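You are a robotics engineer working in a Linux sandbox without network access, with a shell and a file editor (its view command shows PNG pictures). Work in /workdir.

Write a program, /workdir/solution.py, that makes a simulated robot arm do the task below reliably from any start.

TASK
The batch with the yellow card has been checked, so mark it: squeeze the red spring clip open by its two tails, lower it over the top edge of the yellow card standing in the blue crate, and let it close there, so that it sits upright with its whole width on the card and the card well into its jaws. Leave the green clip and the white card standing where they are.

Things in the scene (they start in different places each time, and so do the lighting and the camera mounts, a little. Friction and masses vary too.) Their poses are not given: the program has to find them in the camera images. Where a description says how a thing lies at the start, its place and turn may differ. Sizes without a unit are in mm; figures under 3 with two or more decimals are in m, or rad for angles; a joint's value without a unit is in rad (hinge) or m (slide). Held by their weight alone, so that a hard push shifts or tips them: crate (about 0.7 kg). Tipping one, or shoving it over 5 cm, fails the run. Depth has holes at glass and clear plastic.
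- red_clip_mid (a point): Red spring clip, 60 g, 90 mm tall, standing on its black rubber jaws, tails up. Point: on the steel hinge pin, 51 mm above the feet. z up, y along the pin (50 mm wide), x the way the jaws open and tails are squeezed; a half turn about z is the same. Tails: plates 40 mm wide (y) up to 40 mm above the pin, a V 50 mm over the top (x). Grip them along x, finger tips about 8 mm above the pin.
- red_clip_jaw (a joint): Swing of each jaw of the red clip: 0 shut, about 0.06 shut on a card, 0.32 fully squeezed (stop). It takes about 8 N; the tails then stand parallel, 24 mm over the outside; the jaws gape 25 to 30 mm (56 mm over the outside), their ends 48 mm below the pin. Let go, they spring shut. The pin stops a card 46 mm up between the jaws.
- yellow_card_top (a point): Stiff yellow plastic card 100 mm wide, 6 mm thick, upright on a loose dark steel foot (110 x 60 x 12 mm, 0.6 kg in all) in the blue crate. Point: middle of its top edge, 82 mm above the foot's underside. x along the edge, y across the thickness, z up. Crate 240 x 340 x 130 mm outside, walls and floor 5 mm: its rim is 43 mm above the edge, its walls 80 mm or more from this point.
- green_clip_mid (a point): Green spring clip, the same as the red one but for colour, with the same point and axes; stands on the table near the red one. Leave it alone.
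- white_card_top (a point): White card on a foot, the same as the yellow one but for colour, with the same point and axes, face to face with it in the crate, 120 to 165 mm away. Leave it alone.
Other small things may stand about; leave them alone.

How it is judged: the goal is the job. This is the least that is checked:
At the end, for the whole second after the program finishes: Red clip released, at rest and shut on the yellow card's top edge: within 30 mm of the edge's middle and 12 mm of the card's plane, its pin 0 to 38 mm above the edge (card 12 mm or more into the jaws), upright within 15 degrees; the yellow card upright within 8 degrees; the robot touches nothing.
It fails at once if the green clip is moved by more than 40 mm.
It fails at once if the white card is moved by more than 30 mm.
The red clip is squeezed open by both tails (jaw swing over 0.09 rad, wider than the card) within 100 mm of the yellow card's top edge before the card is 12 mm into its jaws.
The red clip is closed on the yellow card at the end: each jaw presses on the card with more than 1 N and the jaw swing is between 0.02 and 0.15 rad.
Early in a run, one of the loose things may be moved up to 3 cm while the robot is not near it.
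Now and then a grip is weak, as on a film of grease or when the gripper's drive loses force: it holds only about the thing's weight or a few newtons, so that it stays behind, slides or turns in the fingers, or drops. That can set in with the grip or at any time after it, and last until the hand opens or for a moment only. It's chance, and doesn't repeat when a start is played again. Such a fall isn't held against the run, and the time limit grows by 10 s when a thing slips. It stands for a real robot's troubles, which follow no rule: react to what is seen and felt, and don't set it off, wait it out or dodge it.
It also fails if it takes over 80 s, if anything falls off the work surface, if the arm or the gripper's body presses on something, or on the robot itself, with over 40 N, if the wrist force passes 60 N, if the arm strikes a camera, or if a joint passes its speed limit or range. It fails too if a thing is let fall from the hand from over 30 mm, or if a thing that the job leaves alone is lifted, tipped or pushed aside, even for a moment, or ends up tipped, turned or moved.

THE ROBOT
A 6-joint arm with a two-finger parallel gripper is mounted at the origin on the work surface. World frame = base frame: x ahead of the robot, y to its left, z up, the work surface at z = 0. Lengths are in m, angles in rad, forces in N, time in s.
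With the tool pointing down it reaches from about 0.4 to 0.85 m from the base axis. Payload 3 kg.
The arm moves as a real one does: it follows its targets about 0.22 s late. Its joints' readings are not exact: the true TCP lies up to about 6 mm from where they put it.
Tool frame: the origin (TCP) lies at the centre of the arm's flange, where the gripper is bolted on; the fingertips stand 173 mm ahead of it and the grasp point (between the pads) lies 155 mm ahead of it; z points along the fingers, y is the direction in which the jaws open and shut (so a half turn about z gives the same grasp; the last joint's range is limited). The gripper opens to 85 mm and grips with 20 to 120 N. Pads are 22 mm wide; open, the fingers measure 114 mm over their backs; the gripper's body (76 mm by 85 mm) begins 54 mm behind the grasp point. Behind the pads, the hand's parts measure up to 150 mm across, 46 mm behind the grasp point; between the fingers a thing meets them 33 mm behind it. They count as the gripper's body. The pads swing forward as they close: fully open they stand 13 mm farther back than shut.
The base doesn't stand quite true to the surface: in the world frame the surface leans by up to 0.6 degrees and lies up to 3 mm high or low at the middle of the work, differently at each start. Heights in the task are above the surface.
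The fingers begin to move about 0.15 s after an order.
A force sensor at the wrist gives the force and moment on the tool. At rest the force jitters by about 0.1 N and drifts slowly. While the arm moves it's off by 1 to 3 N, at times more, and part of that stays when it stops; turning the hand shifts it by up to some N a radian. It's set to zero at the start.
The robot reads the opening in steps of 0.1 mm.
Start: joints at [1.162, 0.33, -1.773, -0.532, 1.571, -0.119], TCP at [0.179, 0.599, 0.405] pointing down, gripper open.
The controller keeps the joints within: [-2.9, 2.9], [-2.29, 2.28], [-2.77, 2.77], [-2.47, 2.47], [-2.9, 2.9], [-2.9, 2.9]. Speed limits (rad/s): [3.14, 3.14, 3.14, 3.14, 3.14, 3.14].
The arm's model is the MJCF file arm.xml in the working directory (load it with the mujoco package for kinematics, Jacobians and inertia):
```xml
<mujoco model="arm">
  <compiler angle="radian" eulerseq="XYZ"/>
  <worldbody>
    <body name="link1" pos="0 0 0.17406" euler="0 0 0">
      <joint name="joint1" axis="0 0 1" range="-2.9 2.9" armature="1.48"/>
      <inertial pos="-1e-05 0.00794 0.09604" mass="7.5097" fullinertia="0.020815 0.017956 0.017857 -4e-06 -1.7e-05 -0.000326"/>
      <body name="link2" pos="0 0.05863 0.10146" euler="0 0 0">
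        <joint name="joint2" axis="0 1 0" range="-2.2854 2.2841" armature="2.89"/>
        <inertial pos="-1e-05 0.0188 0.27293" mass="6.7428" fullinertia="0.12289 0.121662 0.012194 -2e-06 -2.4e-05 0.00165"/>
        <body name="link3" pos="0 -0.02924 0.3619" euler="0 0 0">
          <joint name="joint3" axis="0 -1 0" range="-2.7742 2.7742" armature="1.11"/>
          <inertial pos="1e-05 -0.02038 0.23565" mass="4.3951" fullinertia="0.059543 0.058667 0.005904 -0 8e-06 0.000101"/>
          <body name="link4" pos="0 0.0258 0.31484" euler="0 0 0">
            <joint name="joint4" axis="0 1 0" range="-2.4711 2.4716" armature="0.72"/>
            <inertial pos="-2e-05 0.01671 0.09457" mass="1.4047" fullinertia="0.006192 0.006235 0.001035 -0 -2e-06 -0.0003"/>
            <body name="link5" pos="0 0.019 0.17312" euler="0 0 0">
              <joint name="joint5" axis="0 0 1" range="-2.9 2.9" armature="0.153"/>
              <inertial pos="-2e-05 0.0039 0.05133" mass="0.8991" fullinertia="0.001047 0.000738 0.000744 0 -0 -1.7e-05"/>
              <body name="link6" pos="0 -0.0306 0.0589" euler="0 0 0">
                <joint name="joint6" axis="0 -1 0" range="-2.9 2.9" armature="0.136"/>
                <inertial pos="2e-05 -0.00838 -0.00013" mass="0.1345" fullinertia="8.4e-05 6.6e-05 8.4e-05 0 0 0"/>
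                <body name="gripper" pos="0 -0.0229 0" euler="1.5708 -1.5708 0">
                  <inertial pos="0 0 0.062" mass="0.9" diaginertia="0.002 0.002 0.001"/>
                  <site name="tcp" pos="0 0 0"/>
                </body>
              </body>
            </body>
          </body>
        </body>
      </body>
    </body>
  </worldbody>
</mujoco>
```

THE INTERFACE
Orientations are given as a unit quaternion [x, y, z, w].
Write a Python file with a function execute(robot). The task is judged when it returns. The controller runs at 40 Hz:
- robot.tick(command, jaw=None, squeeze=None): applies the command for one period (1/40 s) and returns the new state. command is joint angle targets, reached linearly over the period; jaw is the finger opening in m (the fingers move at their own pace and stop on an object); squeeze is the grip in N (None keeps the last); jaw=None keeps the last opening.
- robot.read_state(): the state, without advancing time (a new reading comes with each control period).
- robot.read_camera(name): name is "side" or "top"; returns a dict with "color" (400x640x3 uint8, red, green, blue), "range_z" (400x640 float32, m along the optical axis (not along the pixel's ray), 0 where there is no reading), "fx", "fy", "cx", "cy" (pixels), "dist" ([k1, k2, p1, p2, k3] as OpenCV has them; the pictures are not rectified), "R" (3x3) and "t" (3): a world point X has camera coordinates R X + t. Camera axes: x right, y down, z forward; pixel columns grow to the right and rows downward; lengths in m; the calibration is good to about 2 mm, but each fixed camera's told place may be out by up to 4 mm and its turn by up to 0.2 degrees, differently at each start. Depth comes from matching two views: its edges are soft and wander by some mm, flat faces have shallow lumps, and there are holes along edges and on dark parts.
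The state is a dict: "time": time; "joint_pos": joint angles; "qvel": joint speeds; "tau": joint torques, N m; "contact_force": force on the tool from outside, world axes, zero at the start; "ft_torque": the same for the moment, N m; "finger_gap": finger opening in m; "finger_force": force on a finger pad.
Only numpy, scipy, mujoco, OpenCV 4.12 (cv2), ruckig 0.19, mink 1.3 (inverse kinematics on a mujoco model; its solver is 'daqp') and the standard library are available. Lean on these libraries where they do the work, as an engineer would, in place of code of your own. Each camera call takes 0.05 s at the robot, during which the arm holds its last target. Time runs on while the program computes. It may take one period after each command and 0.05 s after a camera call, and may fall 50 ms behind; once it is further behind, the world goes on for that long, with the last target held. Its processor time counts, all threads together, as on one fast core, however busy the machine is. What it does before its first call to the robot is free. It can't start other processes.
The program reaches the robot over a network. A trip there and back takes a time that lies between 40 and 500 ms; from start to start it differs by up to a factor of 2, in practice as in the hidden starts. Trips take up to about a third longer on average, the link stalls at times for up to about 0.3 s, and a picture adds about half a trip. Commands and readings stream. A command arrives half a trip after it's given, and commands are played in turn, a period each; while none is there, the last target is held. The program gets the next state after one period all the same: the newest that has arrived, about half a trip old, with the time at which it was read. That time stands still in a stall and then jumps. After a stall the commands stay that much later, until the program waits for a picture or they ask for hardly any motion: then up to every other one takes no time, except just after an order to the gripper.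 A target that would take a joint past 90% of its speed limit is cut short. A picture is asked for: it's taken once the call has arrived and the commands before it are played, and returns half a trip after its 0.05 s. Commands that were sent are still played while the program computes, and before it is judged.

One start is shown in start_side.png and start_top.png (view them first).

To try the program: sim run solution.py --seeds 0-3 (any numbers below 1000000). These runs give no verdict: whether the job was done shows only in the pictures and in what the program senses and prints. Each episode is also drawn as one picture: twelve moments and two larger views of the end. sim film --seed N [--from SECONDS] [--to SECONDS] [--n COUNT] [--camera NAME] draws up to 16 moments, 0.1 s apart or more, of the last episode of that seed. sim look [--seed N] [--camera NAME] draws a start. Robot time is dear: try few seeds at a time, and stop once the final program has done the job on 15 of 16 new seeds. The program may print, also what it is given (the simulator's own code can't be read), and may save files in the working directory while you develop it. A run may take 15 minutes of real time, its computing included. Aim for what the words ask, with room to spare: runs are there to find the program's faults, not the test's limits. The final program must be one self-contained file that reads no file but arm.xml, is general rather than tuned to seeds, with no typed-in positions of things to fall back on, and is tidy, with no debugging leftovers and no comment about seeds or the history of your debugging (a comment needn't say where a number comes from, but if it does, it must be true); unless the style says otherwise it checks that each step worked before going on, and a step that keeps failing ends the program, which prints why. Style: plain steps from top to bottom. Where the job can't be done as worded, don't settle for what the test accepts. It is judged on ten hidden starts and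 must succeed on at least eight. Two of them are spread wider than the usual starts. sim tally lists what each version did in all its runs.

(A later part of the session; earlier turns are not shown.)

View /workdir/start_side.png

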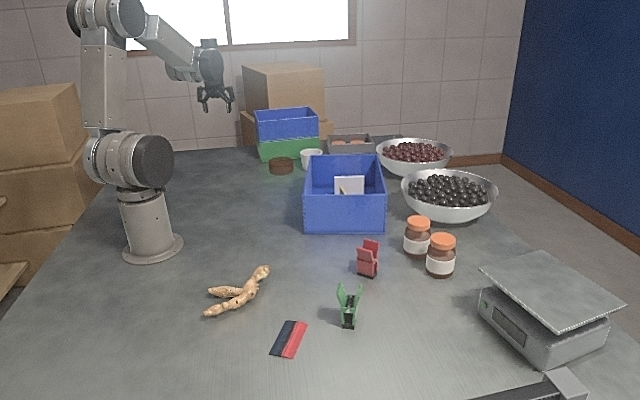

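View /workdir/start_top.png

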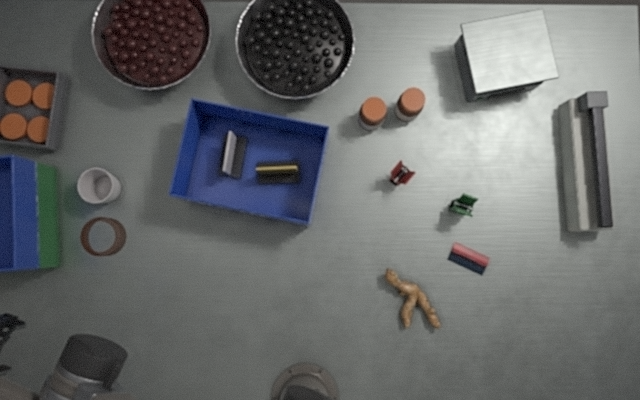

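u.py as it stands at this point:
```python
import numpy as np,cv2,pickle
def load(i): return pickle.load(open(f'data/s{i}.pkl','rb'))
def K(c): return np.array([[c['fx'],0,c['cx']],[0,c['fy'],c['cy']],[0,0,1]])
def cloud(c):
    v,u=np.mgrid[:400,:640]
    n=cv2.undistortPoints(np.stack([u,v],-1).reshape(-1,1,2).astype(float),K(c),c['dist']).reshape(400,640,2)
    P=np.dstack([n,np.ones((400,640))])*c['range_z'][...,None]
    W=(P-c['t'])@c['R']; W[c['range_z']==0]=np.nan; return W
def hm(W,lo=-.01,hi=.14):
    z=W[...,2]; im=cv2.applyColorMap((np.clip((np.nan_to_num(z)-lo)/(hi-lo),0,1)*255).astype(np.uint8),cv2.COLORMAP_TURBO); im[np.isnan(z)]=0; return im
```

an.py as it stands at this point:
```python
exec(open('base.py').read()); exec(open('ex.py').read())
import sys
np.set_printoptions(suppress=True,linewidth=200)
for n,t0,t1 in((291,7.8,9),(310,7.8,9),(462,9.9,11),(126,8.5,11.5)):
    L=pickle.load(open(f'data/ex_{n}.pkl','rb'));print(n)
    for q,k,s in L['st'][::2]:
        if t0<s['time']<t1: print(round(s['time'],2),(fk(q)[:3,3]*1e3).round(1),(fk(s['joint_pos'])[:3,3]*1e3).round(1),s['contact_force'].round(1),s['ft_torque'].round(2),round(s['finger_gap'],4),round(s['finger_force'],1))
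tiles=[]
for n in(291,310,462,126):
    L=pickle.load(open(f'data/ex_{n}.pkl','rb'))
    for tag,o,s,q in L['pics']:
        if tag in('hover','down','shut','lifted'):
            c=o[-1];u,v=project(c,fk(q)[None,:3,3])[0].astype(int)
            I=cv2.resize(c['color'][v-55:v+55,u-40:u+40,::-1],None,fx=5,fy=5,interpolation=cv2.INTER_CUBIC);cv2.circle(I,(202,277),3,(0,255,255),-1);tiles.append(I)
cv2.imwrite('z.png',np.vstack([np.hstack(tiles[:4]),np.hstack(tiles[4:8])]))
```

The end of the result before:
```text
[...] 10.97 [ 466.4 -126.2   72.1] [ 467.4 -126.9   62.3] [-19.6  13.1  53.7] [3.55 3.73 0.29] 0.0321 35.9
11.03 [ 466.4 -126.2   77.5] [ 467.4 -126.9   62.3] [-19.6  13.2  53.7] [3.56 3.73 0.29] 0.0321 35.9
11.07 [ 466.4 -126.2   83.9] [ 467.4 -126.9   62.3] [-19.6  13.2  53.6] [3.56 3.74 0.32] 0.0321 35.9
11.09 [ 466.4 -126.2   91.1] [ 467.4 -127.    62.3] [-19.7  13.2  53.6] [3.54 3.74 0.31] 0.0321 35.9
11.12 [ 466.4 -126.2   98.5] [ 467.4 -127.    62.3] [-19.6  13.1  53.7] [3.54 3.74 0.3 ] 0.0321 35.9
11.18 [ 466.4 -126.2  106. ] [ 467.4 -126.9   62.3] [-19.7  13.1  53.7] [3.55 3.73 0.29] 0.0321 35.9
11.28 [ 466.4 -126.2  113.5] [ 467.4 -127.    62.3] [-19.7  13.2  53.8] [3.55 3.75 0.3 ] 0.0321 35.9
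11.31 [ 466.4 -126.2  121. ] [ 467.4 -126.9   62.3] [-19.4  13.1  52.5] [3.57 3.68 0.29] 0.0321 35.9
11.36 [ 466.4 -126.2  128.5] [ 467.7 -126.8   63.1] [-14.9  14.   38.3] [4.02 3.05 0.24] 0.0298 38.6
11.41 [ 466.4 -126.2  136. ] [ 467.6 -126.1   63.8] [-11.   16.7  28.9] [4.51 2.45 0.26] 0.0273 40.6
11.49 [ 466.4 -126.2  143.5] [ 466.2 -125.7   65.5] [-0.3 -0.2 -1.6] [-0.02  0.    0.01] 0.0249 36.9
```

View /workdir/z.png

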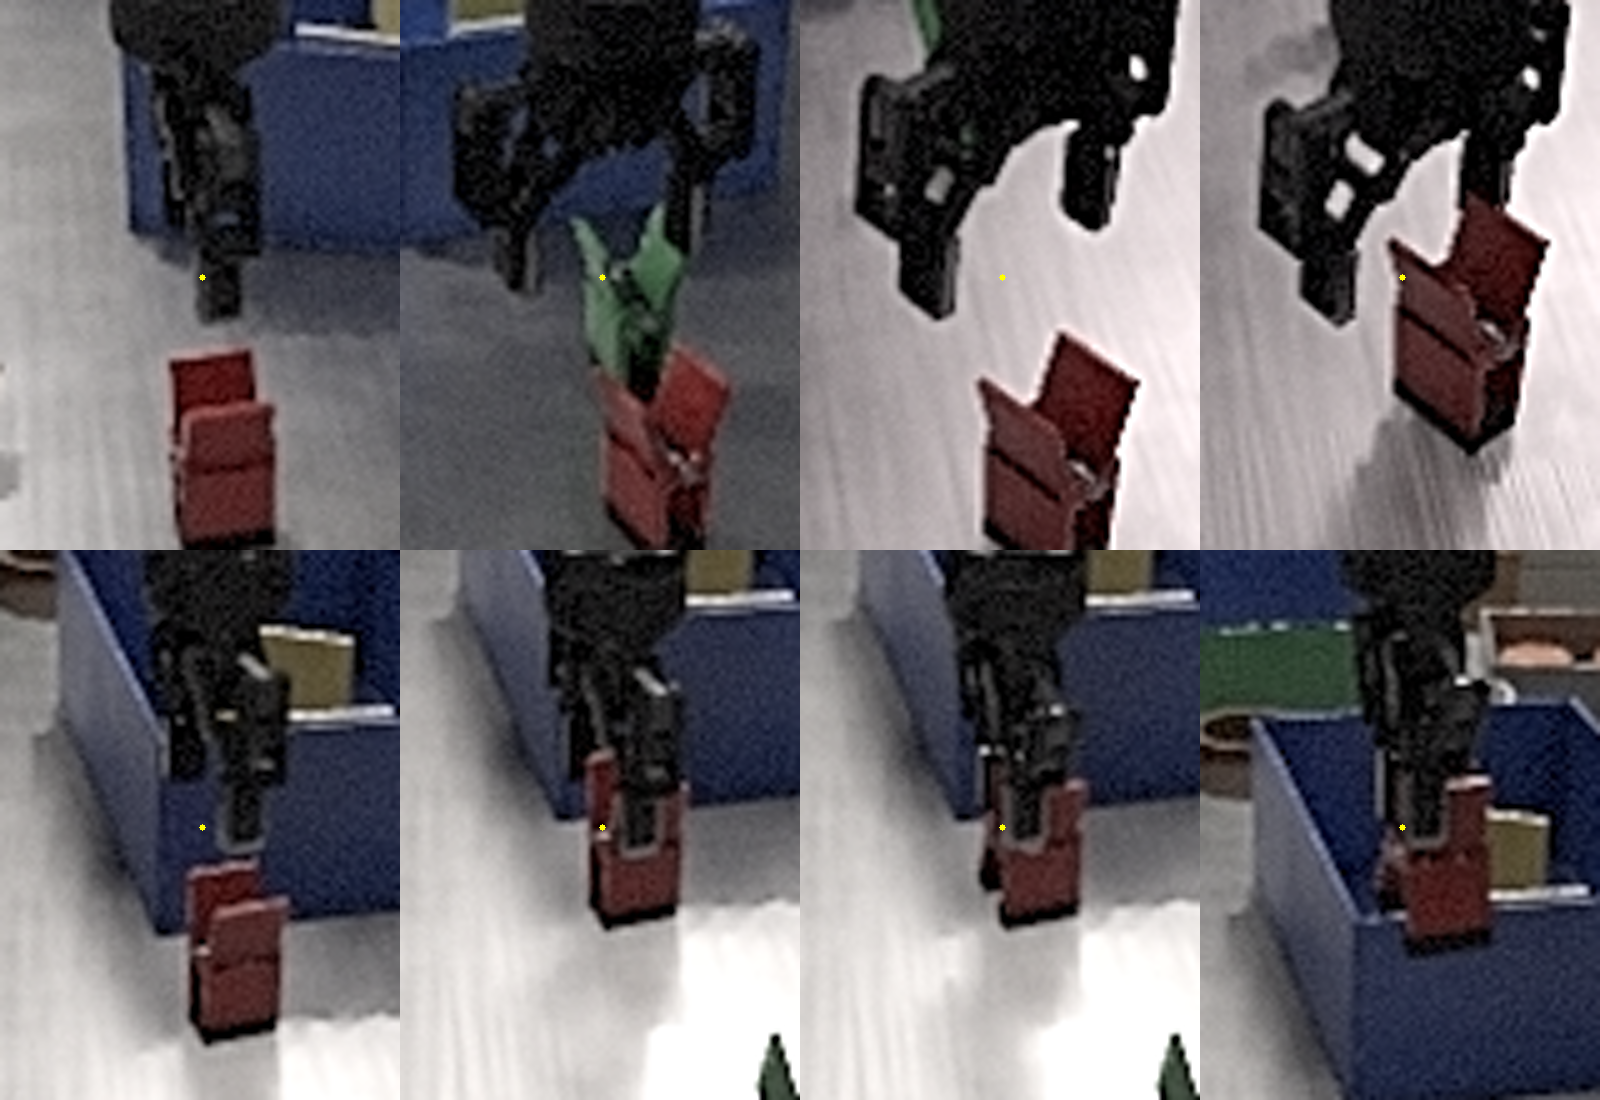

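```bash
cd /workdir; cat > an2.py <<'E'
exec(open('base.py').read()); exec(open('ex.py').read())
np.set_printoptions(suppress=True,linewidth=200)
B,col=clip_model()
for n in(291,310,462,126):
    L=pickle.load(open(f'data/ex_{n}.pkl','rb'));x0=L['clip']
    for tag,o,s,q in L['pics'][:2]:
        c=o[-1];im=c['color'].astype(float);P=Patch(c,np.maximum(im[...,0]-im[...,1],0),np.r_[x0[:2],.051],.085,1.5)
        x,cost=min((solve(lambda x:P.res(B@rot('z',x[2]).T+[x[0],x[1],.051],col),x0+[a,b,0],[7e-4,7e-4,.03],25) for a in(-.015,.015) for b in(-.015,.015)),key=lambda r:r[1])
        print(n,tag,((x-x0)*[1e3,1e3,57.3]).round(1),cost)
tiles=[[],[]]
for tag,o,s,q in L['pics']:
    if tag in('lifted','above','tilt','near','end'):
      for j in(0,1):
        c=o[j];u,v=project(c,(fk(q)[:3,3] if tag!='end' else np.r_[L['card'][:2],.11])[None])[0].astype(int)
        I=cv2.resize(c['color'][v-40:v+40,u-40:u+40,::-1],None,fx=4,fy=4,interpolation=cv2.INTER_CUBIC);cv2.circle(I,(162,162),2,(0,255,255),-1);tiles[j].append(I)
cv2.imwrite('z.png',(np.vstack([np.hstack(t) for t in tiles])*1.5).clip(0,255).astype(np.uint8))
for q,k,s in L['st'][::3]:
        if 24<s['time']<31: print(round(s['time'],2),(fk(s['joint_pos'])[:3,3]*1e3).round(1),s['contact_force'].round(1),s['ft_torque'].round(2),round(s['finger_gap'],4),round(s['finger_force'],1))
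E
python an2.py
```

View /workdir/z.png

```text
291 start [-0.3 -0.1 -0.5] 6.133520873738983
291 hover [  2.3 -17.4  -0.2] 6.410767273851321
310 start [ 1.8 -7.   2. ] 5.544131996602478
310 hover [ 24.8 -17.6   1.3] 5.828511289556188
462 start [ 3.1  0.7 -1.6] 10.831084548823728
462 hover [23.7 -5.8 -2.6] 17.516288915429996
126 start [2.7 3.8 0. ] 7.974028756628371
126 hover [18.  14.7 -0.4] 8.206695205117063
24.02 [558.9 237.8 167. ] [-0.5 -0.1 -0.2] [-0.    0.01 -0.01] 0.0249 36.9
24.16 [558.9 237.8 167. ] [-0.4 -0.1 -0.1] [-0.    0.   -0.01] 0.0249 36.9
24.22 [558.9 237.8 167. ] [-0.4 -0.1 -0.3] [ 0.   -0.01 -0.01] 0.0249 36.9
24.31 [558.9 237.8 167. ] [-0.4 -0.2 -0.4] [-0.    0.01 -0.  ] 0.0249 36.9
24.38 [558.9 237.8 167. ] [-0.3 -0.1 -0.2] [ 0.01 -0.01 -0.  ] 0.0249 36.9
24.46 [558.9 237.8 167. ] [-0.2 -0.1 -0.2] [-0.03  0.01 -0.02] 0.0249 36.9
24.53 [558.9 237.8 167. ] [-0.3 -0.1 -0.2] [-0.02  0.01 -0.02] 0.0249 36.9
24.6 [558.9 237.8 167. ] [-0.4 -0.2 -0.2] [ 0.01  0.   -0.  ] 0.0249 36.9
24.64 [558.9 237.8 167. ] [-0.4 -0.2 -0.2] [ 0.    0.   -0.01] 0.0249 36.9
24.71 [558.9 237.8 167. ] [-0.5 -0.2 -0.2] [-0.01  0.02 -0.01] 0.0249 36.9
24.76 [559.  237.8 167. ] [-0.2  0.1 -0.1] [ 0.02 -0.01 -0.01] 0.0249 36.9
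24.92 [558.8 237.8 164.9] [-0.2 -0.  -0.6] [-0.    0.02  0.  ] 0.0249 36.9
24.94 [558.8 237.7 164.4] [-0.1  0.3 -0.6] [0.   0.01 0.02] 0.0249 36.9
25.02 [558.8 237.8 162.9] [-0.2  0.3 -0.5] [-0.    0.02  0.  ] 0.0249 36.9
25.06 [558.8 237.8 162. ] [-0.5 -0.1 -0.5] [-0. -0. -0.] 0.0249 36.9
25.22 [558.8 237.8 157.8] [-0.2  0.1 -0.6] [0.01 0.01 0.  ] 0.0249 36.9
25.29 [558.9 237.8 155.7] [-0.3  0.  -0.9] [-0.01  0.02 -0.01] 0.0249 36.9
25.37 [559.5 238.  154.4] [-0.  -0.8  0.6] [-0.18 -0.01 -0.  ] 0.0242 38.6
25.39 [559.3 237.9 153.5] [-0.4 -0.  -0.6] [0.01 0.01 0.  ] 0.0242 38.5
25.47 [558.7 237.8 151.2] [-0.7 -0.1 -0.7] [-0.01  0.01 -0.  ] 0.0242 38.5
25.58 [558.8 237.8 148.8] [-0.2 -0.2 -0. ] [-0.02  0.03 -0.02] 0.0242 38.5
25.62 [558.8 237.8 148. ] [-0.5 -0.5 -0. ] [-0.12  0.04 -0.02] 0.0242 38.2
25.69 [558.8 237.8 146. ] [-0.3 -0.3  0.2] [-0.01  0.01  0.02] 0.0238 38.5
25.78 [558.8 237.8 143.4] [-0.1 -0.  -0.4] [-0.01  0.01 -0.01] 0.0238 38.5
25.88 [558.8 237.8 140.8] [-0.1 -0.3 -0.6] [ 0.   -0.01 -0.01] 0.0238 38.5
25.97 [558.9 237.8 138.1] [-0.3 -0.5 -0.5] [-0.    0.02  0.  ] 0.0238 38.5
26.02 [558.9 237.8 136.3] [-0.4 -0.1 -0.2] [-0.01  0.01  0.  ] 0.0238 38.5
26.07 [558.9 237.8 134.8] [-0.5 -0.4 -0.1] [ 0.01  0.01 -0.01] 0.0238 38.5
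26.18 [558.9 237.8 131.8] [-0.5 -0.4 -0.7] [-0.01  0.01 -0.01] 0.0238 38.5
26.27 [558.9 237.8 129.1] [-0.9 -0.4 -0.7] [-0.   -0.01  0.  ] 0.0238 38.5
26.34 [558.9 237.8 126.9] [-0.3 -0.2 -0.7] [0.01 0.   0.  ] 0.0238 38.5
26.37 [558.9 237.8 126.1] [-0.3 -0.1 -0.9] [ 0.    0.01 -0.  ] 0.0238 38.5
26.37 [558.9 237.8 126.1] [-0.3 -0.1 -0.9] [ 0.    0.01 -0.  ] 0.0238 38.5
26.57 [558.9 237.8 120.1] [-0.3 -0.7 -0.7] [0.   0.01 0.01] 0.0238 38.5
26.62 [558.9 237.8 118.7] [ 0.  -0.3 -0.6] [0.   0.01 0.  ] 0.0238 38.5
26.71 [558.8 237.8 116.3] [-0.2 -0.2 -0.8] [-0.01 -0.    0.01] 0.0238 38.5
26.78 [558.9 237.8 114.8] [-0.2 -0.4 -0.2] [-0.01  0.01  0.01] 0.0238 38.5
26.84 [558.9 237.8 113.9] [-0.3 -0.4 -0.5] [-0.03 -0.01  0.  ] 0.0238 38.5
27.57 [558.9 237.8 112. ] [-0.4 -0.4 -0.4] [-0.01  0.01 -0.  ] 0.0238 38.5
27.65 [558.9 237.8 112. ] [-0.4 -0.2 -0.4] [-0.02 -0.    0.  ] 0.0238 38.5
27.68 [558.9 237.8 112. ] [-0.3 -0.2 -0.4] [0.01 0.01 0.01] 0.0238 38.5
27.76 [558.9 237.8 112. ] [-0.4 -0.2 -0.4] [-0.02  0.01 -0.01] 0.0238 38.5
27.84 [558.9 237.8 112. ] [-0.4 -0.2 -0.5] [-0.01  0.02 -0.01] 0.0238 38.5
27.9 [558.9 237.8 112. ] [-0.4 -0.3 -0.4] [-0.01  0.01 -0.  ] 0.0238 38.5
27.98 [558.9 237.8 112. ] [-0.3 -0.2 -0.3] [ 0.    0.01 -0.01] 0.0238 38.5
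28.09 [558.9 237.8 112. ] [-0.4 -0.1 -0.5] [-0.01 -0.   -0.01] 0.0238 38.5
28.14 [558.8 237.8 112. ] [-0.4 -0.2 -0.3] [ 0.  0. -0.] 0.0258 9.9
28.22 [558.8 237.8 112. ] [-0.6 -1.6 -1.2] [-0.29  0.06 -0.03] 0.0287 8.0
28.31 [558.8 237.8 112. ] [-1.  -1.5 -1.1] [-0.32  0.14  0.  ] 0.0324 5.3
28.36 [558.8 237.8 112. ] [-1.  -1.6 -1.3] [-0.33  0.15 -0.01] 0.0344 5.0
28.47 [558.8 237.8 112. ] [-1.  -1.7 -1.2] [-0.31  0.16  0.01] 0.038 4.5
28.54 [558.8 237.8 112. ] [-0.9 -1.6 -1.2] [-0.33  0.15 -0.01] 0.0409 4.1
28.61 [558.9 237.8 112. ] [-0.8 -1.4 -1.2] [-0.31  0.14  0.01] 0.0433 4.1
28.7 [558.9 237.8 112. ] [-0.2 -0.1  0.1] [ 0.04 -0.03  0.  ] 0.047 0.1
28.77 [558.9 237.8 112. ] [-0.3 -0.1  0.1] [ 0.02 -0.02  0.01] 0.0484 0.1
28.83 [558.9 237.8 112. ] [-0.2 -0.3  0.3] [-0.   -0.    0.02] 0.051 0.0
28.88 [558.9 237.8 112. ] [-0.4 -0.2  0.3] [ 0.01 -0.02  0.02] 0.0521 0.0
28.96 [558.9 237.8 112. ] [-0.3 -0.3  0.3] [-0.    0.   -0.01] 0.0549 0.0
29.06 [558.9 237.8 112. ] [-0.4 -0.2  0.2] [-0.    0.   -0.01] 0.0589 0.0
29.16 [558.9 237.8 112. ] [-0.2 -0.3  0.2] [-0.01  0.01 -0.  ] 0.0619 0.0
29.21 [558.9 237.8 112. ] [-0.3 -0.3  0.2] [-0.02 -0.01 -0.01] 0.062 0.0
29.26 [558.9 237.8 112. ] [-0.4 -0.2  0.3] [-0.01 -0.   -0.02] 0.062 0.0
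30.0 [558.9 237.8 112. ] [-0.4 -0.2  0.3] [-0.01  0.    0.01] 0.062 0.0
30.07 [558.9 237.8 112. ] [-0.3 -0.3  0.2] [-0.01  0.01 -0.  ] 0.062 0.0
30.16 [558.9 237.8 112. ] [-0.4 -0.2  0.4] [-0.02 -0.01  0.01] 0.062 0.0
30.24 [558.9 237.8 112. ] [-0.2 -0.4  0.3] [ 0.   -0.01  0.01] 0.062 0.0
30.31 [558.9 237.8 112. ] [-0.3 -0.4  0.2] [-0.  0. -0.] 0.062 0.0
30.37 [558.9 237.8 112. ] [-0.4 -0.2  0.2] [-0.02  0.01 -0.01] 0.062 0.0
30.43 [558.9 237.8 112. ] [-0.4 -0.2  0.3] [ 0. -0. -0.] 0.062 0.0
30.51 [558.9 237.8 112. ] [-0.5 -0.3  0.2] [-0.03  0.02 -0.01] 0.062 0.0
30.57 [558.9 237.8 112. ] [-0.3 -0.3  0.3] [ 0.   -0.    0.01] 0.062 0.0
30.63 [558.9 237.8 112. ] [-0.5 -0.2  0.2] [-0.01  0.    0.01] 0.062 0.0
30.63 [558.9 237.8 112. ] [-0.5 -0.2  0.2] [-0.01  0.    0.01] 0.062 0.0
30.63 [558.9 237.8 112. ] [-0.5 -0.2  0.2] [-0.01  0.    0.01] 0.062 0.0
30.89 [555.7 236.9 118.5] [-0.9 -0.6 -1.3] [-0.02  0.01 -0.01] 0.062 0.0
30.99 [556.7 237.2 130.3] [-0.3 -0.6  0.5] [-0.01  0.   -0.01] 0.062 0.0
```

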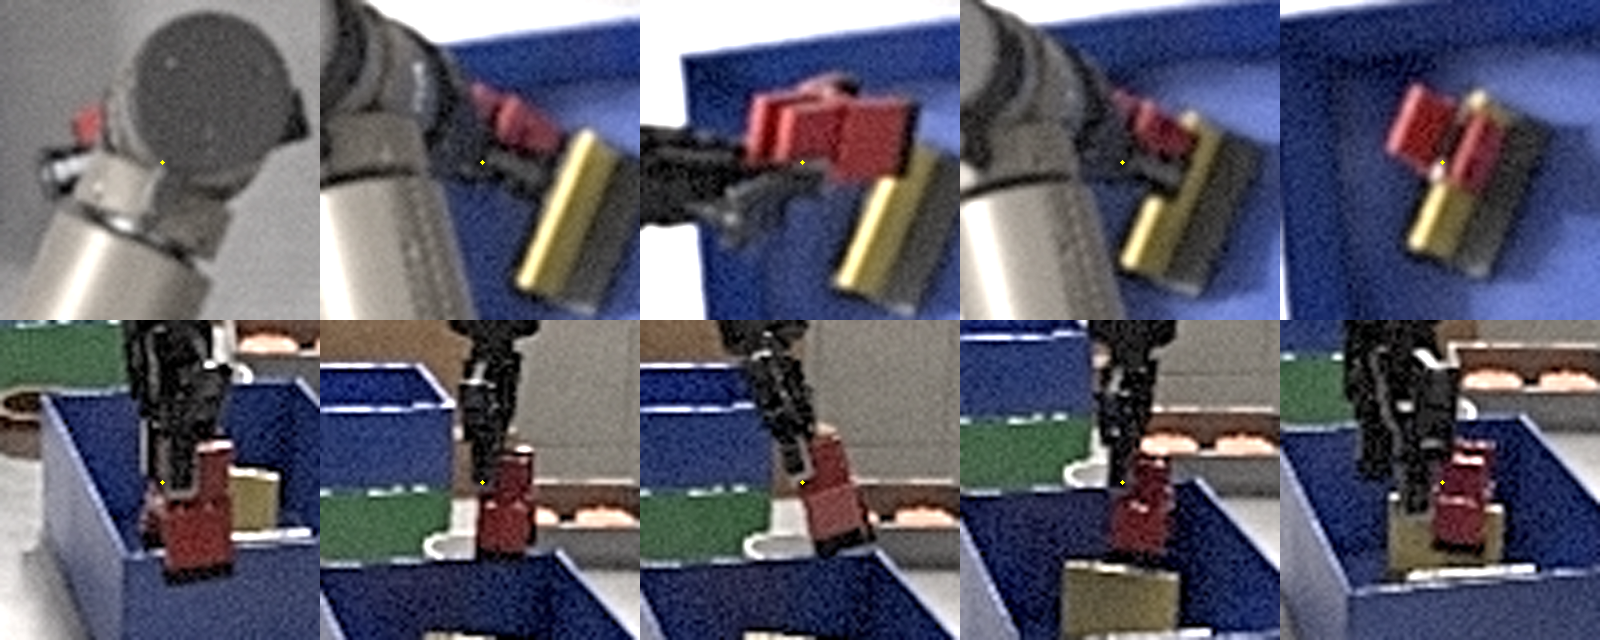

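```bash
cd /workdir; cat > solution.py <<'E'
"""Put the red spring clip on the top edge of the yellow card.

Poses are 4x4 matrices in the world frame.  The hand's frame is laid out like the clip's:
origin between the shut finger tips, x the way the fingers close, z up towards the wrist.
"""
import cv2
import mink
import mujoco
import numpy as np
import ruckig
from scipy.optimize import approx_fprime, least_squares
from scipy.spatial.transform import Rotation

PERIOD = 0.025
PIN_HEIGHT = 0.051      # clip's pin above its feet
JAW_LENGTH = 0.048      # ends of the open jaws below the pin
CARD_HEIGHT = 0.087     # card's edge above the table, crate floor included
FULL_SWING = 0.32
GAP_OPEN = 0.078        # fingers clear of the tails
GAP_TOUCH = 0.053       # fingers just short of the tails
GAP_SQUEEZED = 0.024
SQUEEZE = 25.0
TIPS_ABOVE_PIN = 0.004  # as commanded; the part-open pads stand about 4 mm farther back
PAD_TRAVEL = 0.010      # how far squeezing the tails drives the clip down
SEAT = 0.014            # pin above the card's edge when the clip is let go
TRAVEL_HEIGHT = 0.23    # finger tips; a held clip clears the crate's rim


class StepFailed(Exception):
    """A step's check did not hold."""


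# ---------------------------------------------------------------- geometry

def shift(x=0.0, y=0.0, z=0.0):
    pose = np.eye(4)
    pose[:3, 3] = x, y, z
    return pose


def turn(x=0.0, y=0.0, z=0.0):
    """The pose turned by the rotation vector (x, y, z)."""
    pose = np.eye(4)
    pose[:3, :3] = Rotation.from_rotvec([x, y, z]).as_matrix()
    return pose


def turned_in_place(pose, vector):
    """The pose turned about its own origin by a rotation vector in world axes."""
    return shift(*pose[:3, 3]) @ turn(*vector) @ shift(*-pose[:3, 3]) @ pose


def transform(pose, points):
    return points @ pose[:3, :3].T + pose[:3, 3]


def lean(pose):
    """Angle between the pose's z axis and the vertical."""
    return np.arccos(np.clip(pose[2, 2], -1, 1))


def unit(vector):
    return vector / np.linalg.norm(vector)


# ---------------------------------------------------------------- box models of the things

CORNERS = np.array([[x, y, z] for x in (0, 1) for y in (0, 1) for z in (0, 1)])
FACES = np.array([[0, 1, 3, 2], [4, 5, 7, 6], [0, 1, 5, 4], [2, 3, 7, 6], [0, 2, 6, 4], [1, 3, 7, 5]])


def box(x, y, z):
    """Corners, in m, of the box between the limits given in mm."""
    return np.array([x, y, z])[np.arange(3), CORNERS] / 1000


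def clip_model(swing=0.0, fingers=False):
    """The clip as a list of (corners, is coloured), with the fingers that hold it if asked."""
    parts = [(box((-5, 5), (-22, 22), (-4, 4)), False)]
    for side in (turn(), turn(z=np.pi)):
        jaw, tail = side @ turn(y=-swing), side @ turn(y=FULL_SWING - swing)
        parts += [(transform(jaw, box((8, 13), (-24, 24), (-42, 0))), True),
                  (transform(jaw, box((0, 13), (-25, 25), (-51, -42))), False),
                  (transform(tail, box((8, 13), (-20, 20), (4, 41))), True)]
        if fingers:
            parts += [(transform(side, box((13, 22), (-11, 11), (12, 48))), False),
                      (transform(side, box((5, 45), (-18, 18), (48, 90))), False)]
    return parts


CARD_MODEL = [(box((-50, 50), (-3, 3), (-70, 0)), True)]


# ---------------------------------------------------------------- vision

class View:
    """One picture with its calibration; offset is where this camera sees a thing less where the top one does."""

    def __init__(self, picture, offset=(0, 0, 0)):
        self.rgb = picture["color"].astype(np.float32)
        self.depth = picture["range_z"]
        self.matrix = np.array([[picture["fx"], 0, picture["cx"]], [0, picture["fy"], picture["cy"]], [0, 0, 1]])
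        self.dist = np.asarray(picture["dist"], float)
        self.R = np.asarray(picture["R"], float)
        self.t = picture["t"] + self.R @ offset
        self.eye = -self.R.T @ self.t

    def project(self, points):
        seen = (points.reshape(-1, 3) @ self.R.T + self.t)
        pixels = cv2.projectPoints(seen, np.zeros(3), np.zeros(3), self.matrix, self.dist)[0]
        return pixels.reshape(*points.shape[:-1], 2)

    def points(self, mask):
        """World points of the masked pixels that have a depth."""
        rows, cols = np.nonzero(mask & (self.depth > 0))
        if not len(rows):
            return np.empty((0, 3))
        rays = cv2.undistortPoints(np.c_[cols, rows].astype(float)[:, None], self.matrix, self.dist)[:, 0]
        return (np.c_[rays, np.ones(len(rays))] * self.depth[rows, cols, None] - self.t) @ self.R

    def redness(self):
        """Zero or less for grey, blue, green, yellow, orange and brown."""
        red, green, blue = cv2.split(self.rgb)
        return red - green - 1.5 * np.maximum(green - blue, 0)

    def blobs(self, mask, least):
        """The world points of each patch of the mask that has at least so many pixels."""
        joined = cv2.dilate(mask.astype(np.uint8), np.ones((7, 7), np.uint8))
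        count, labels = cv2.connectedComponents(joined)
        sizes = np.bincount(labels[mask & (self.depth > 0)], minlength=count)
        return [self.points(mask & (labels == i)) for i in np.flatnonzero(sizes >= least)]


class Patch:
    """A cut-out of a one-channel image, to be compared with a drawing of a box model."""
    FINE = 4

    def __init__(self, view, image, centre, radius, blur, gate=None):
        self.view, self.blur = view, blur
        distance = (view.R @ centre + view.t)[2]
        self.size = 2 * int(radius * view.matrix[0, 0] / distance)
        self.corner = np.round(view.project(centre)) - self.size // 2
        self.values = np.maximum(self.cut(image), 0)
        if gate:
            near = (abs(self.cut(view.depth) - distance) < gate).astype(np.uint8)
            self.values *= cv2.dilate(near, np.ones((7, 7), np.uint8))
        self.values = self.values.ravel()
        self.bright = max(np.percentile(self.values, 98), 10)
        self.cells = np.arange(self.size ** 2).reshape(self.size, -1).repeat(self.FINE, 0).repeat(self.FINE, 1)

    def cut(self, image):
        return cv2.getRectSubPix(image, (self.size, self.size), tuple(self.corner + (self.size - 1) / 2))

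    def misfit(self, model, pose):
        """Drawing less picture, with each face given the shade that suits it; the squares sum to 1 for no match."""
        boxes = transform(pose, np.array([corners for corners, _ in model]))
        pixels = np.round(((self.view.project(boxes) - self.corner + 0.5) * self.FINE - 0.5) * 16).astype(np.int32)
        middles, faces = boxes.mean(1), boxes[:, FACES].mean(2)
        facing = ((faces - middles[:, None]) * (self.view.eye - faces)).sum(2) > 0
        labels, count = np.zeros(self.cells.shape, np.uint8), 1
        for i in np.argsort(-np.linalg.norm(middles - self.view.eye, axis=1)):
            coloured = model[i][1]
            for face in FACES[facing[i]]:
                cv2.fillConvexPoly(labels, pixels[i, face], count * coloured, shift=4)
                count += coloured
        cover = np.bincount((self.cells * count + labels).ravel(), minlength=self.size ** 2 * count) / self.FINE ** 2
        cover = cv2.GaussianBlur(cover.reshape(self.size, self.size, count), (9, 9), self.blur).reshape(-1, count)
        usual = np.r_[0, np.full(count - 1, self.bright)]
        shades = np.linalg.solve(cover.T @ cover + np.eye(count), cover.T @ self.values + usual)
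        shades[1:] = np.maximum(shades[1:], 0.25 * self.bright)
        scale = max(self.values.std(), 2) * self.size
        return (cover @ shades - self.values) / scale


def red_patch(view, centre, radius=0.075):
    return Patch(view, view.redness(), centre, radius, blur=1.7, gate=0.08)


def fit(patches, model, guesses, free):
    """The pose at which the model best matches the patches, and the share of them it leaves unexplained.

    free names what may change: x, y, z along the world's axes, and t (turn), r, p about the model's z, x, y.
    """
    index = ["xyzrpt".index(letter) for letter in free]
    step = np.array([0.001] * 3 + [0.03] * 3)[index]

    def pose(values, guess):
        change = np.zeros(6)
        change[index] = values * step
        return shift(*change[:3]) @ guess @ turn(*change[3:])

    def misfit(values, guess):
        return np.concatenate([patch.misfit(model, pose(values, guess)) for patch in patches])

    def refine(guess, rounds):
        result = least_squares(misfit, np.zeros(len(free)), lambda v, g: approx_fprime(v, misfit, 0.7, g),
                               method="lm", max_nfev=rounds, ftol=1e-3, x_scale=1.0, args=(guess,))
        return pose(result.x, guess), 2 * result.cost / len(patches)

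    best, _ = min((refine(guess, 7) for guess in guesses), key=lambda result: result[1])
    return refine(best, 15)


def find_table(views):
    """The table's height as a function of (x, y), from the depth within the arm's reach."""
    planes = []
    for view in views:
        grid = np.zeros(view.depth.shape, bool)
        grid[::4, ::4] = True
        points = view.points(grid)
        reach = np.hypot(points[:, 0], points[:, 1])
        points = points[(abs(points[:, 2]) < 0.025) & (points[:, 0] > 0.2) & (reach < 0.85)]
        terms = np.c_[points[:, :2], np.ones(len(points))]
        keep = np.ones(len(points), bool)
        for limit in (0.01, 0.005, 0.004):
            plane = np.linalg.lstsq(terms[keep], points[keep, 2], rcond=None)[0]
            keep = abs(terms @ plane - points[:, 2]) < limit
        # Depth has an offset of its own, larger than the table's: trust only half of what is measured.
        plane[2] -= 0.5 * (terms[keep] @ plane).mean()
        planes.append(plane)
    plane = np.mean(planes, axis=0)
    return lambda point: plane @ [point[0], point[1], 1]


def in_reach(point):
    return 0.3 < np.hypot(point[0], point[1]) < 0.9


def find_card(top, table):
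    """Pose of the yellow card's top edge, turned so that x runs across the card like the x of a clip on it."""
    red, green, blue = cv2.split(top.rgb)
    yellow = (green > 1.15 * blue) & (green - blue > 8) & (green > 0.7 * red) & (red > 0.9 * green)
    found = []
    for points in top.blobs(yellow, 20):
        points = points[(points[:, 2] > 0.035) & (points[:, 2] < 0.11)]
        if not 15 < len(points) < 1000 or not in_reach(points[0]):
            continue
        centre = np.median(points, axis=0)
        centre[2] = table(centre) + CARD_HEIGHT
        around = Patch(top, blue - red, centre, 0.075, blur=1).values
        if np.mean(around > 8) < 0.3:
            continue
        along = np.linalg.svd(points[:, :2] - points[:, :2].mean(0), full_matrices=False)[2][0]
        guess = shift(*centre) @ turn(z=np.arctan2(along[1], along[0]))
        guess, misfit = fit([Patch(top, red - blue, centre, 0.09, blur=1.7)], CARD_MODEL, [guess], "xyt")
        found.append((misfit, guess))
    if not found or min(misfit for misfit, _ in found) > 0.4:
        raise StepFailed("the yellow card is not to be seen in the crate")
    guess = min(found, key=lambda result: result[0])[1]
    # Colour is blurred, but the red channel shows the bright top edge sharply.
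    card, misfit = fit([Patch(top, red, guess[:3, 3], 0.065, blur=1.15)], CARD_MODEL,
                       [guess @ shift(y=y) for y in (-0.004, -0.002, 0, 0.002, 0.004)], "xyt")
    print("DBG card", card[:3, 3].round(4), [round(m, 2) for m, _ in found], round(misfit, 2), ((card - guess)[:3, 3] * 1e3).round(1))
    return card @ turn(z=np.pi / 2)


def find_clip(top, table):
    """Pose of the red clip standing on the table."""
    redness = top.redness()
    found = []
    for points in top.blobs((redness > 12) & (redness > 0.25 * top.rgb[..., 0]), 40):
        centre = np.median(points, axis=0)
        if len(points) > 1200 or not in_reach(centre) or centre[2] < 0.03:
            continue
        centre[2] = table(centre) + PIN_HEIGHT
        guesses = [shift(*centre) @ turn(z=yaw) for yaw in np.arange(4) * np.pi / 4]
        found.append(fit([red_patch(top, centre)], clip_model(), guesses, "xyt"))
    print("DBG clip", [(c[:3, 3].round(4), round(m, 3)) for c, m in found])
    if not found or min(misfit for _, misfit in found) > 0.2:
        raise StepFailed("the red clip is not to be seen")
    return min(found, key=lambda result: result[1])[0]


def clip_from_side(side, clip):
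    """Where the side camera puts a standing clip that is within a few cm of the given pose."""
    guesses = [shift(x, y) @ clip for x, y in ((0, 0), (0.02, 0), (-0.02, 0), (0, 0.02), (0, -0.02))]
    seen, misfit = fit([red_patch(side, clip[:3, 3], 0.085)], clip_model(), guesses, "xy")
    print("DBG side", ((seen - clip)[:3, 3] * 1e3).round(1), round(misfit, 3))
    return seen[:3, 3]


# ---------------------------------------------------------------- the arm

class Arm:
    FLANGE = shift(z=0.173) @ turn(*np.pi * unit(np.array([1.0, 1.0, 0.0])))
    LIMITS = np.array([2.9, 2.28, 2.77, 2.47, 2.9, 2.9]) - 0.05

    def __init__(self, robot):
        self.kinematics = mink.Configuration(mujoco.MjModel.from_xml_path("arm.xml"))
        self.task = mink.FrameTask("tcp", "site", position_cost=1.0, orientation_cost=1.0)
        self.robot = robot
        self.state = robot.read_state()
        self.home = self.joints = np.array(self.state["joint_pos"])
        self.side_offset = np.zeros(3)

    def hand(self, joints=None):
        """The hand's pose at these joint angles, or at the last ones commanded."""
        self.kinematics.update(self.joints if joints is None else np.array(joints))
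        return self.kinematics.get_transform_frame_to_world("tcp", "site").as_matrix() @ np.linalg.inv(self.FLANGE)

    def solve(self, pose, joints):
        """Joint angles near the given ones that put the hand at the pose, or None."""
        self.kinematics.update(joints)
        self.task.set_target(mink.SE3.from_matrix(pose @ self.FLANGE))
        for _ in range(40):
            step = mink.solve_ik(self.kinematics, [self.task], 1.0, "daqp", 1e-6, limits=[])
            size = abs(step).max()
            self.kinematics.integrate_inplace(step, 0.4 / max(size, 0.4))
            if size < 2e-3:
                return self.kinematics.q if all(abs(self.kinematics.q) < self.LIMITS) else None
        return None

    def reach(self, pose):
        """Joint angles for the pose, with the arm in the posture it started in."""
        joints = self.solve(pose, np.r_[np.arctan2(pose[1, 3], pose[0, 3]), self.home[1:5], 0])
        if joints is None:
            raise StepFailed(f"the arm cannot reach {pose[:3, 3].round(3)}")
        return joints

    def handier(self, pose):
        """The pose or its half turn, whichever keeps the last joint nearer the middle of its range."""
        mid_range = self.hand(np.r_[np.arctan2(pose[1, 3], pose[0, 3]), self.home[1:5], 0])
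        return pose if pose[:3, 0] @ mid_range[:3, 0] > 0 else pose @ turn(z=np.pi)

    def tick(self, joints, jaw=None):
        self.joints = joints
        self.state = self.robot.tick(joints, jaw=jaw, squeeze=SQUEEZE)

    def wait(self, seconds, jaw=None):
        for _ in range(round(seconds / PERIOD)):
            self.tick(self.joints, jaw)

    def settle(self):
        """Wait until the readings show the arm at rest on its target."""
        for _ in range(round(2.0 / PERIOD)):
            self.tick(self.joints)
            if abs(self.state["joint_pos"] - self.joints).max() < 0.003 and abs(self.state["qvel"]).max() < 0.02:
                return

    @staticmethod
    def ramp(seconds, speed_up=0.35):
        """Shares of the way, one per period, for a smooth move that would take so long at full speed."""
        order, path = ruckig.InputParameter(1), ruckig.Trajectory(1)
        speed = 1 / max(seconds, 0.02)
        order.target_position, order.max_velocity = [1.0], [speed]
        order.max_acceleration, order.max_jerk = [speed / speed_up], [8 * speed / speed_up]
        ruckig.Ruckig(1).calculate(order, path)
        return [path.at_time(min(time, path.duration))[0][0]
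                for time in np.arange(PERIOD, path.duration + PERIOD, PERIOD)]

    def swing(self, joints, speed=1.3, check=None):
        """Move in joint space; check() runs after each period and may raise."""
        start = self.joints
        for share in self.ramp(abs(joints - start).max() / speed, 0.45):
            self.tick(start + share * (joints - start))
            if check:
                check()

    def move(self, pose, speed=0.2, jaw=None, check=None):
        """Move in a straight line; jaw is a pair of openings to sweep through on the way."""
        start = self.hand()
        offset = (pose - start)[:3, 3]
        rotation = Rotation.from_matrix(pose[:3, :3] @ start[:3, :3].T).as_rotvec()
        for share in self.ramp(max(np.linalg.norm(offset) / speed, np.linalg.norm(rotation) / 1.1)):
            joints = self.solve(shift(*share * offset) @ turned_in_place(start, share * rotation), self.joints)
            if joints is None:
                raise StepFailed(f"the arm cannot reach {pose[:3, 3].round(3)}")
            self.tick(joints, jaw and jaw[0] + share * (jaw[1] - jaw[0]))
            if check:
                check()

    def rise(self, check=None):
        self.move(at_travel_height(self.hand()), check=check)

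    def look(self, name):
        view = View(self.robot.read_camera(name), self.side_offset if name == "side" else np.zeros(3))
        self.state = self.robot.read_state()
        return view

    def check_grip(self):
        gap = self.state["finger_gap"]
        if abs(gap - GAP_SQUEEZED) > 0.005:
            raise StepFailed(f"the tails are not squeezed: the fingers stand {gap * 1000:.0f} mm apart")


def at_travel_height(pose):
    return shift(z=TRAVEL_HEIGHT - pose[2, 3]) @ pose


# ---------------------------------------------------------------- the steps

def approach_clip(arm, table, side, top):
    """Bring the open hand over the clip, and make sure that the clip is still there; returns the grip pose."""
    for _ in range(3):
        clip = find_clip(top, table)
        before = clip_from_side(side, clip)
        grip = arm.handier(clip) @ shift(z=TIPS_ABOVE_PIN)
        arm.tick(arm.joints, GAP_OPEN)
        arm.swing(arm.reach(at_travel_height(grip)))
        arm.move(shift(z=0.085) @ grip)
        arm.wait(0.2)
        if np.linalg.norm(clip_from_side(arm.look("side"), clip) - before) < 0.004:
            offset, ray = before - clip[:3, 3], unit(before - side.eye)
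            arm.side_offset = arm.side_offset + offset - ray * (offset @ ray)
            return grip
        print("The clip has been moved; looking again.")
        arm.rise()
        arm.swing(arm.joints + [0.45, 0, 0, 0, 0, 0])
        side, top = arm.look("side"), arm.look("top")
    raise StepFailed("the clip does not stay in one place")


def squeeze_clip(arm, grip):
    """Squeeze the tails, rising meanwhile so that the jaws do not jam on the table, and lift the clip."""
    arm.move(grip, speed=0.1)
    arm.settle()
    arm.wait(0.3, jaw=GAP_TOUCH)
    arm.move(shift(z=PAD_TRAVEL + 0.004) @ grip, speed=0.016, jaw=(GAP_TOUCH, GAP_SQUEEZED))
    arm.wait(0.1, jaw=0.0)
    arm.settle()
    arm.wait(0.2)
    print("DBG grip", arm.state["time"], arm.state["finger_gap"], arm.state["finger_force"], arm.state["contact_force"].round(1))
    arm.check_grip()
    arm.rise(arm.check_grip)


def inspect_over_card(arm, table, card, top_eye):
    """Show the held clip to both cameras beside the card; returns the hand pose that seats it, and the card's pose."""
    upright = arm.handier(card)
    away = unit((card[:3, 3] - top_eye) * [1, 1, 0])
    sideways = unit(np.cross([0, 0, 1], card[:3, 3]))
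    sideways *= np.sign(sideways @ away)
    shown = turned_in_place(at_travel_height(shift(*0.07 * away) @ upright), 0.55 * np.cross([0, 0, 1], sideways))
    arm.swing(arm.reach(shown), speed=1.0, check=arm.check_grip)
    arm.wait(0.3)
    top, side = arm.look("top"), arm.look("side")
    arm.check_grip()
    expected = shown @ shift(z=-TIPS_ABOVE_PIN - PAD_TRAVEL)
    patches = [red_patch(view, transform(expected, np.array([0, 0, -0.01]))) for view in (top, side)]
    clip, misfit = fit(patches, clip_model(FULL_SWING, fingers=True), [expected], "xyzr")
    error = clip[:3, 3] - expected[:3, 3]
    roll = Rotation.from_matrix(expected[:3, :3].T @ clip[:3, :3]).as_rotvec()[0]
    print("DBG held", (error * 1e3).round(1), round(np.degrees(roll), 1), round(misfit, 3))
    if misfit > 0.35:
        raise StepFailed("the clip is not seen in the hand")
    card = find_card(top, table)
    if card[:3, 0] @ upright[:3, 0] < 0:
        card = card @ turn(z=np.pi)
    return shift(*-error) @ card @ shift(z=SEAT + TIPS_ABOVE_PIN + PAD_TRAVEL), card


def lower_onto_card(arm, seated):
    """Lower the open jaws over the card, feeling for a miss."""
    arm.move(shift(z=0.11) @ seated, check=arm.check_grip)
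    arm.move(shift(z=JAW_LENGTH - SEAT + 0.008) @ seated, speed=0.12, check=arm.check_grip)
    arm.settle()
    resting = np.array(arm.state["contact_force"])

    def check():
        arm.check_grip()
        if arm.state["contact_force"][2] - resting[2] > 5:
            raise StepFailed("the clip met something on its way down")

    arm.move(seated, speed=0.02, check=check)
    arm.settle()
    check()


def let_go(arm):
    """Let the jaws close gently, sinking as the pads draw back, and take the hand away."""
    arm.move(shift(z=-0.004) @ arm.hand(), speed=0.005, jaw=(GAP_SQUEEZED, GAP_TOUCH))
    arm.wait(0.6, jaw=0.068)
    arm.rise()


def execute(robot):
    arm = Arm(robot)
    side, top = arm.look("side"), arm.look("top")
    table = find_table([side, top])
    try:
        card = find_card(top, table)
        grip = approach_clip(arm, table, side, top)
        squeeze_clip(arm, grip)
        seated, card = inspect_over_card(arm, table, card, top.eye)
        lower_onto_card(arm, seated)
        let_go(arm)
    except StepFailed as why:
        print(why, arm.state["time"])
        arm.wait(1.0)
        arm.look("side")
        arm.rise()
    arm.swing(arm.home)
    side, top = arm.look("side"), arm.look("top")
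    clip, misfit = fit([red_patch(top, card[:3, 3] + [0, 0, .02])], clip_model(0.06), [card @ shift(z=0.018)], "xyt")
    print("DBG end", ((np.linalg.inv(card) @ clip)[:3, 3] * 1e3).round(1), round(misfit, 3))
E
cat > harness.py <<'E'

import pickle as _p, time as _t, os as _os
_execute = execute
class _Rec:
    def __init__(s, r): s.r = r; s.L = dict(pics=[], st=[])
    def tick(s, q, **k):
        st = s.r.tick(q, **k); s.L['st'].append((np.array(q), k, st)); return st
    def read_state(s): return s.r.read_state()
    def read_camera(s, n):
        c = s.r.read_camera(n); s.L['pics'].append((n, c, s.r.read_state(), s.L['st'][-1][0] if s.L['st'] else None)); return c
def execute(robot):
    r = _Rec(robot)
    try: _execute(r)
    finally:
        k = 'data/r_%d.pkl' % (int(_t.time() * 1000) % 10**8); _p.dump(r.L, open(k, 'wb')); print('LOG', k)
E
cat > run.sh <<'E'
cd /workdir; cat ${2:-solution.py} harness.py > dev.py; sim run dev.py --seeds $1 | tee out.txt | grep -v LOG
python - <<'P'
import re,os
for l in open('/workdir/out.txt'):
    m=re.match(r'seed (\d+):',l)
    if m: s=m[1]
    m=re.search(r'LOG (\S+)',l)
    if m: os.rename('/workdir/'+m[1],f'/workdir/data/run{s}.pkl')
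P
E
cat > t4.py <<'E'
from solution import *
from u import load
import time
for i in range(6):
    d=load(i);t=time.time();top,side=View(d[0][1]),View(d[1][1]);tb=find_table([side,top]);find_card(top,tb);c=find_clip(top,tb);clip_from_side(side,c);print(tb(c[:3,3]),time.time()-t)
E
OMP_NUM_THREADS=1 python t4.py
```

```text
DBG card [0.6031 0.1442 0.0903] [np.float64(0.02)] 0.14 [-0.1  2.2  0. ]
DBG clip [(array([ 0.4268, -0.2916,  0.0521]), np.float64(0.023))]
DBG side [-0.5 -0.6  0. ] 0.017
0.0011067625611419288 0.45706868171691895
DBG card [0.5668 0.1793 0.0853] [np.float64(0.04)] 0.09 [6.1 2.  0. ]
DBG clip [(array([ 0.531 , -0.3111,  0.0492]), np.float64(0.021))]
DBG side [ 2.1 -4.6  0. ] 0.023
-0.001843669144385148 0.43251919746398926
DBG card [0.5582 0.2369 0.0903] [np.float64(0.02)] 0.12 [2.2 0.2 0. ]
DBG clip [(array([ 0.4666, -0.126 ,  0.0513]), np.float64(0.016))]
DBG side [2.5 4.1 0. ] 0.017
0.00033096885876188783 0.3661971092224121
DBG card [0.4632 0.2179 0.0853] [np.float64(0.02)] 0.21 [1.2 0.8 0. ]
DBG clip [(array([ 0.5029, -0.4634,  0.0502]), np.float64(0.017))]
DBG side [3.3 2.3 0. ] 0.152
-0.0007744601996711436 0.5608417987823486
DBG card [0.5852 0.135  0.0871] [np.float64(0.03)] 0.16 [ 2.4 -1.   0. ]
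DBG clip [(array([ 0.4845, -0.185 ,  0.0523]), np.float64(0.017))]
DBG side [1.  0.9 0. ] 0.022
0.0012639719052362072 0.3423616886138916
DBG card [0.5086 0.1078 0.09  ] [np.float64(0.06)] 0.33 [ 2.2 -1.3  0. ]
DBG clip [(array([ 0.4977, -0.4345,  0.0489]), np.float64(0.025))]
DBG side [0.1 2.1 0. ] 0.057
-0.0020257511234089234 0.4224205017089844
```

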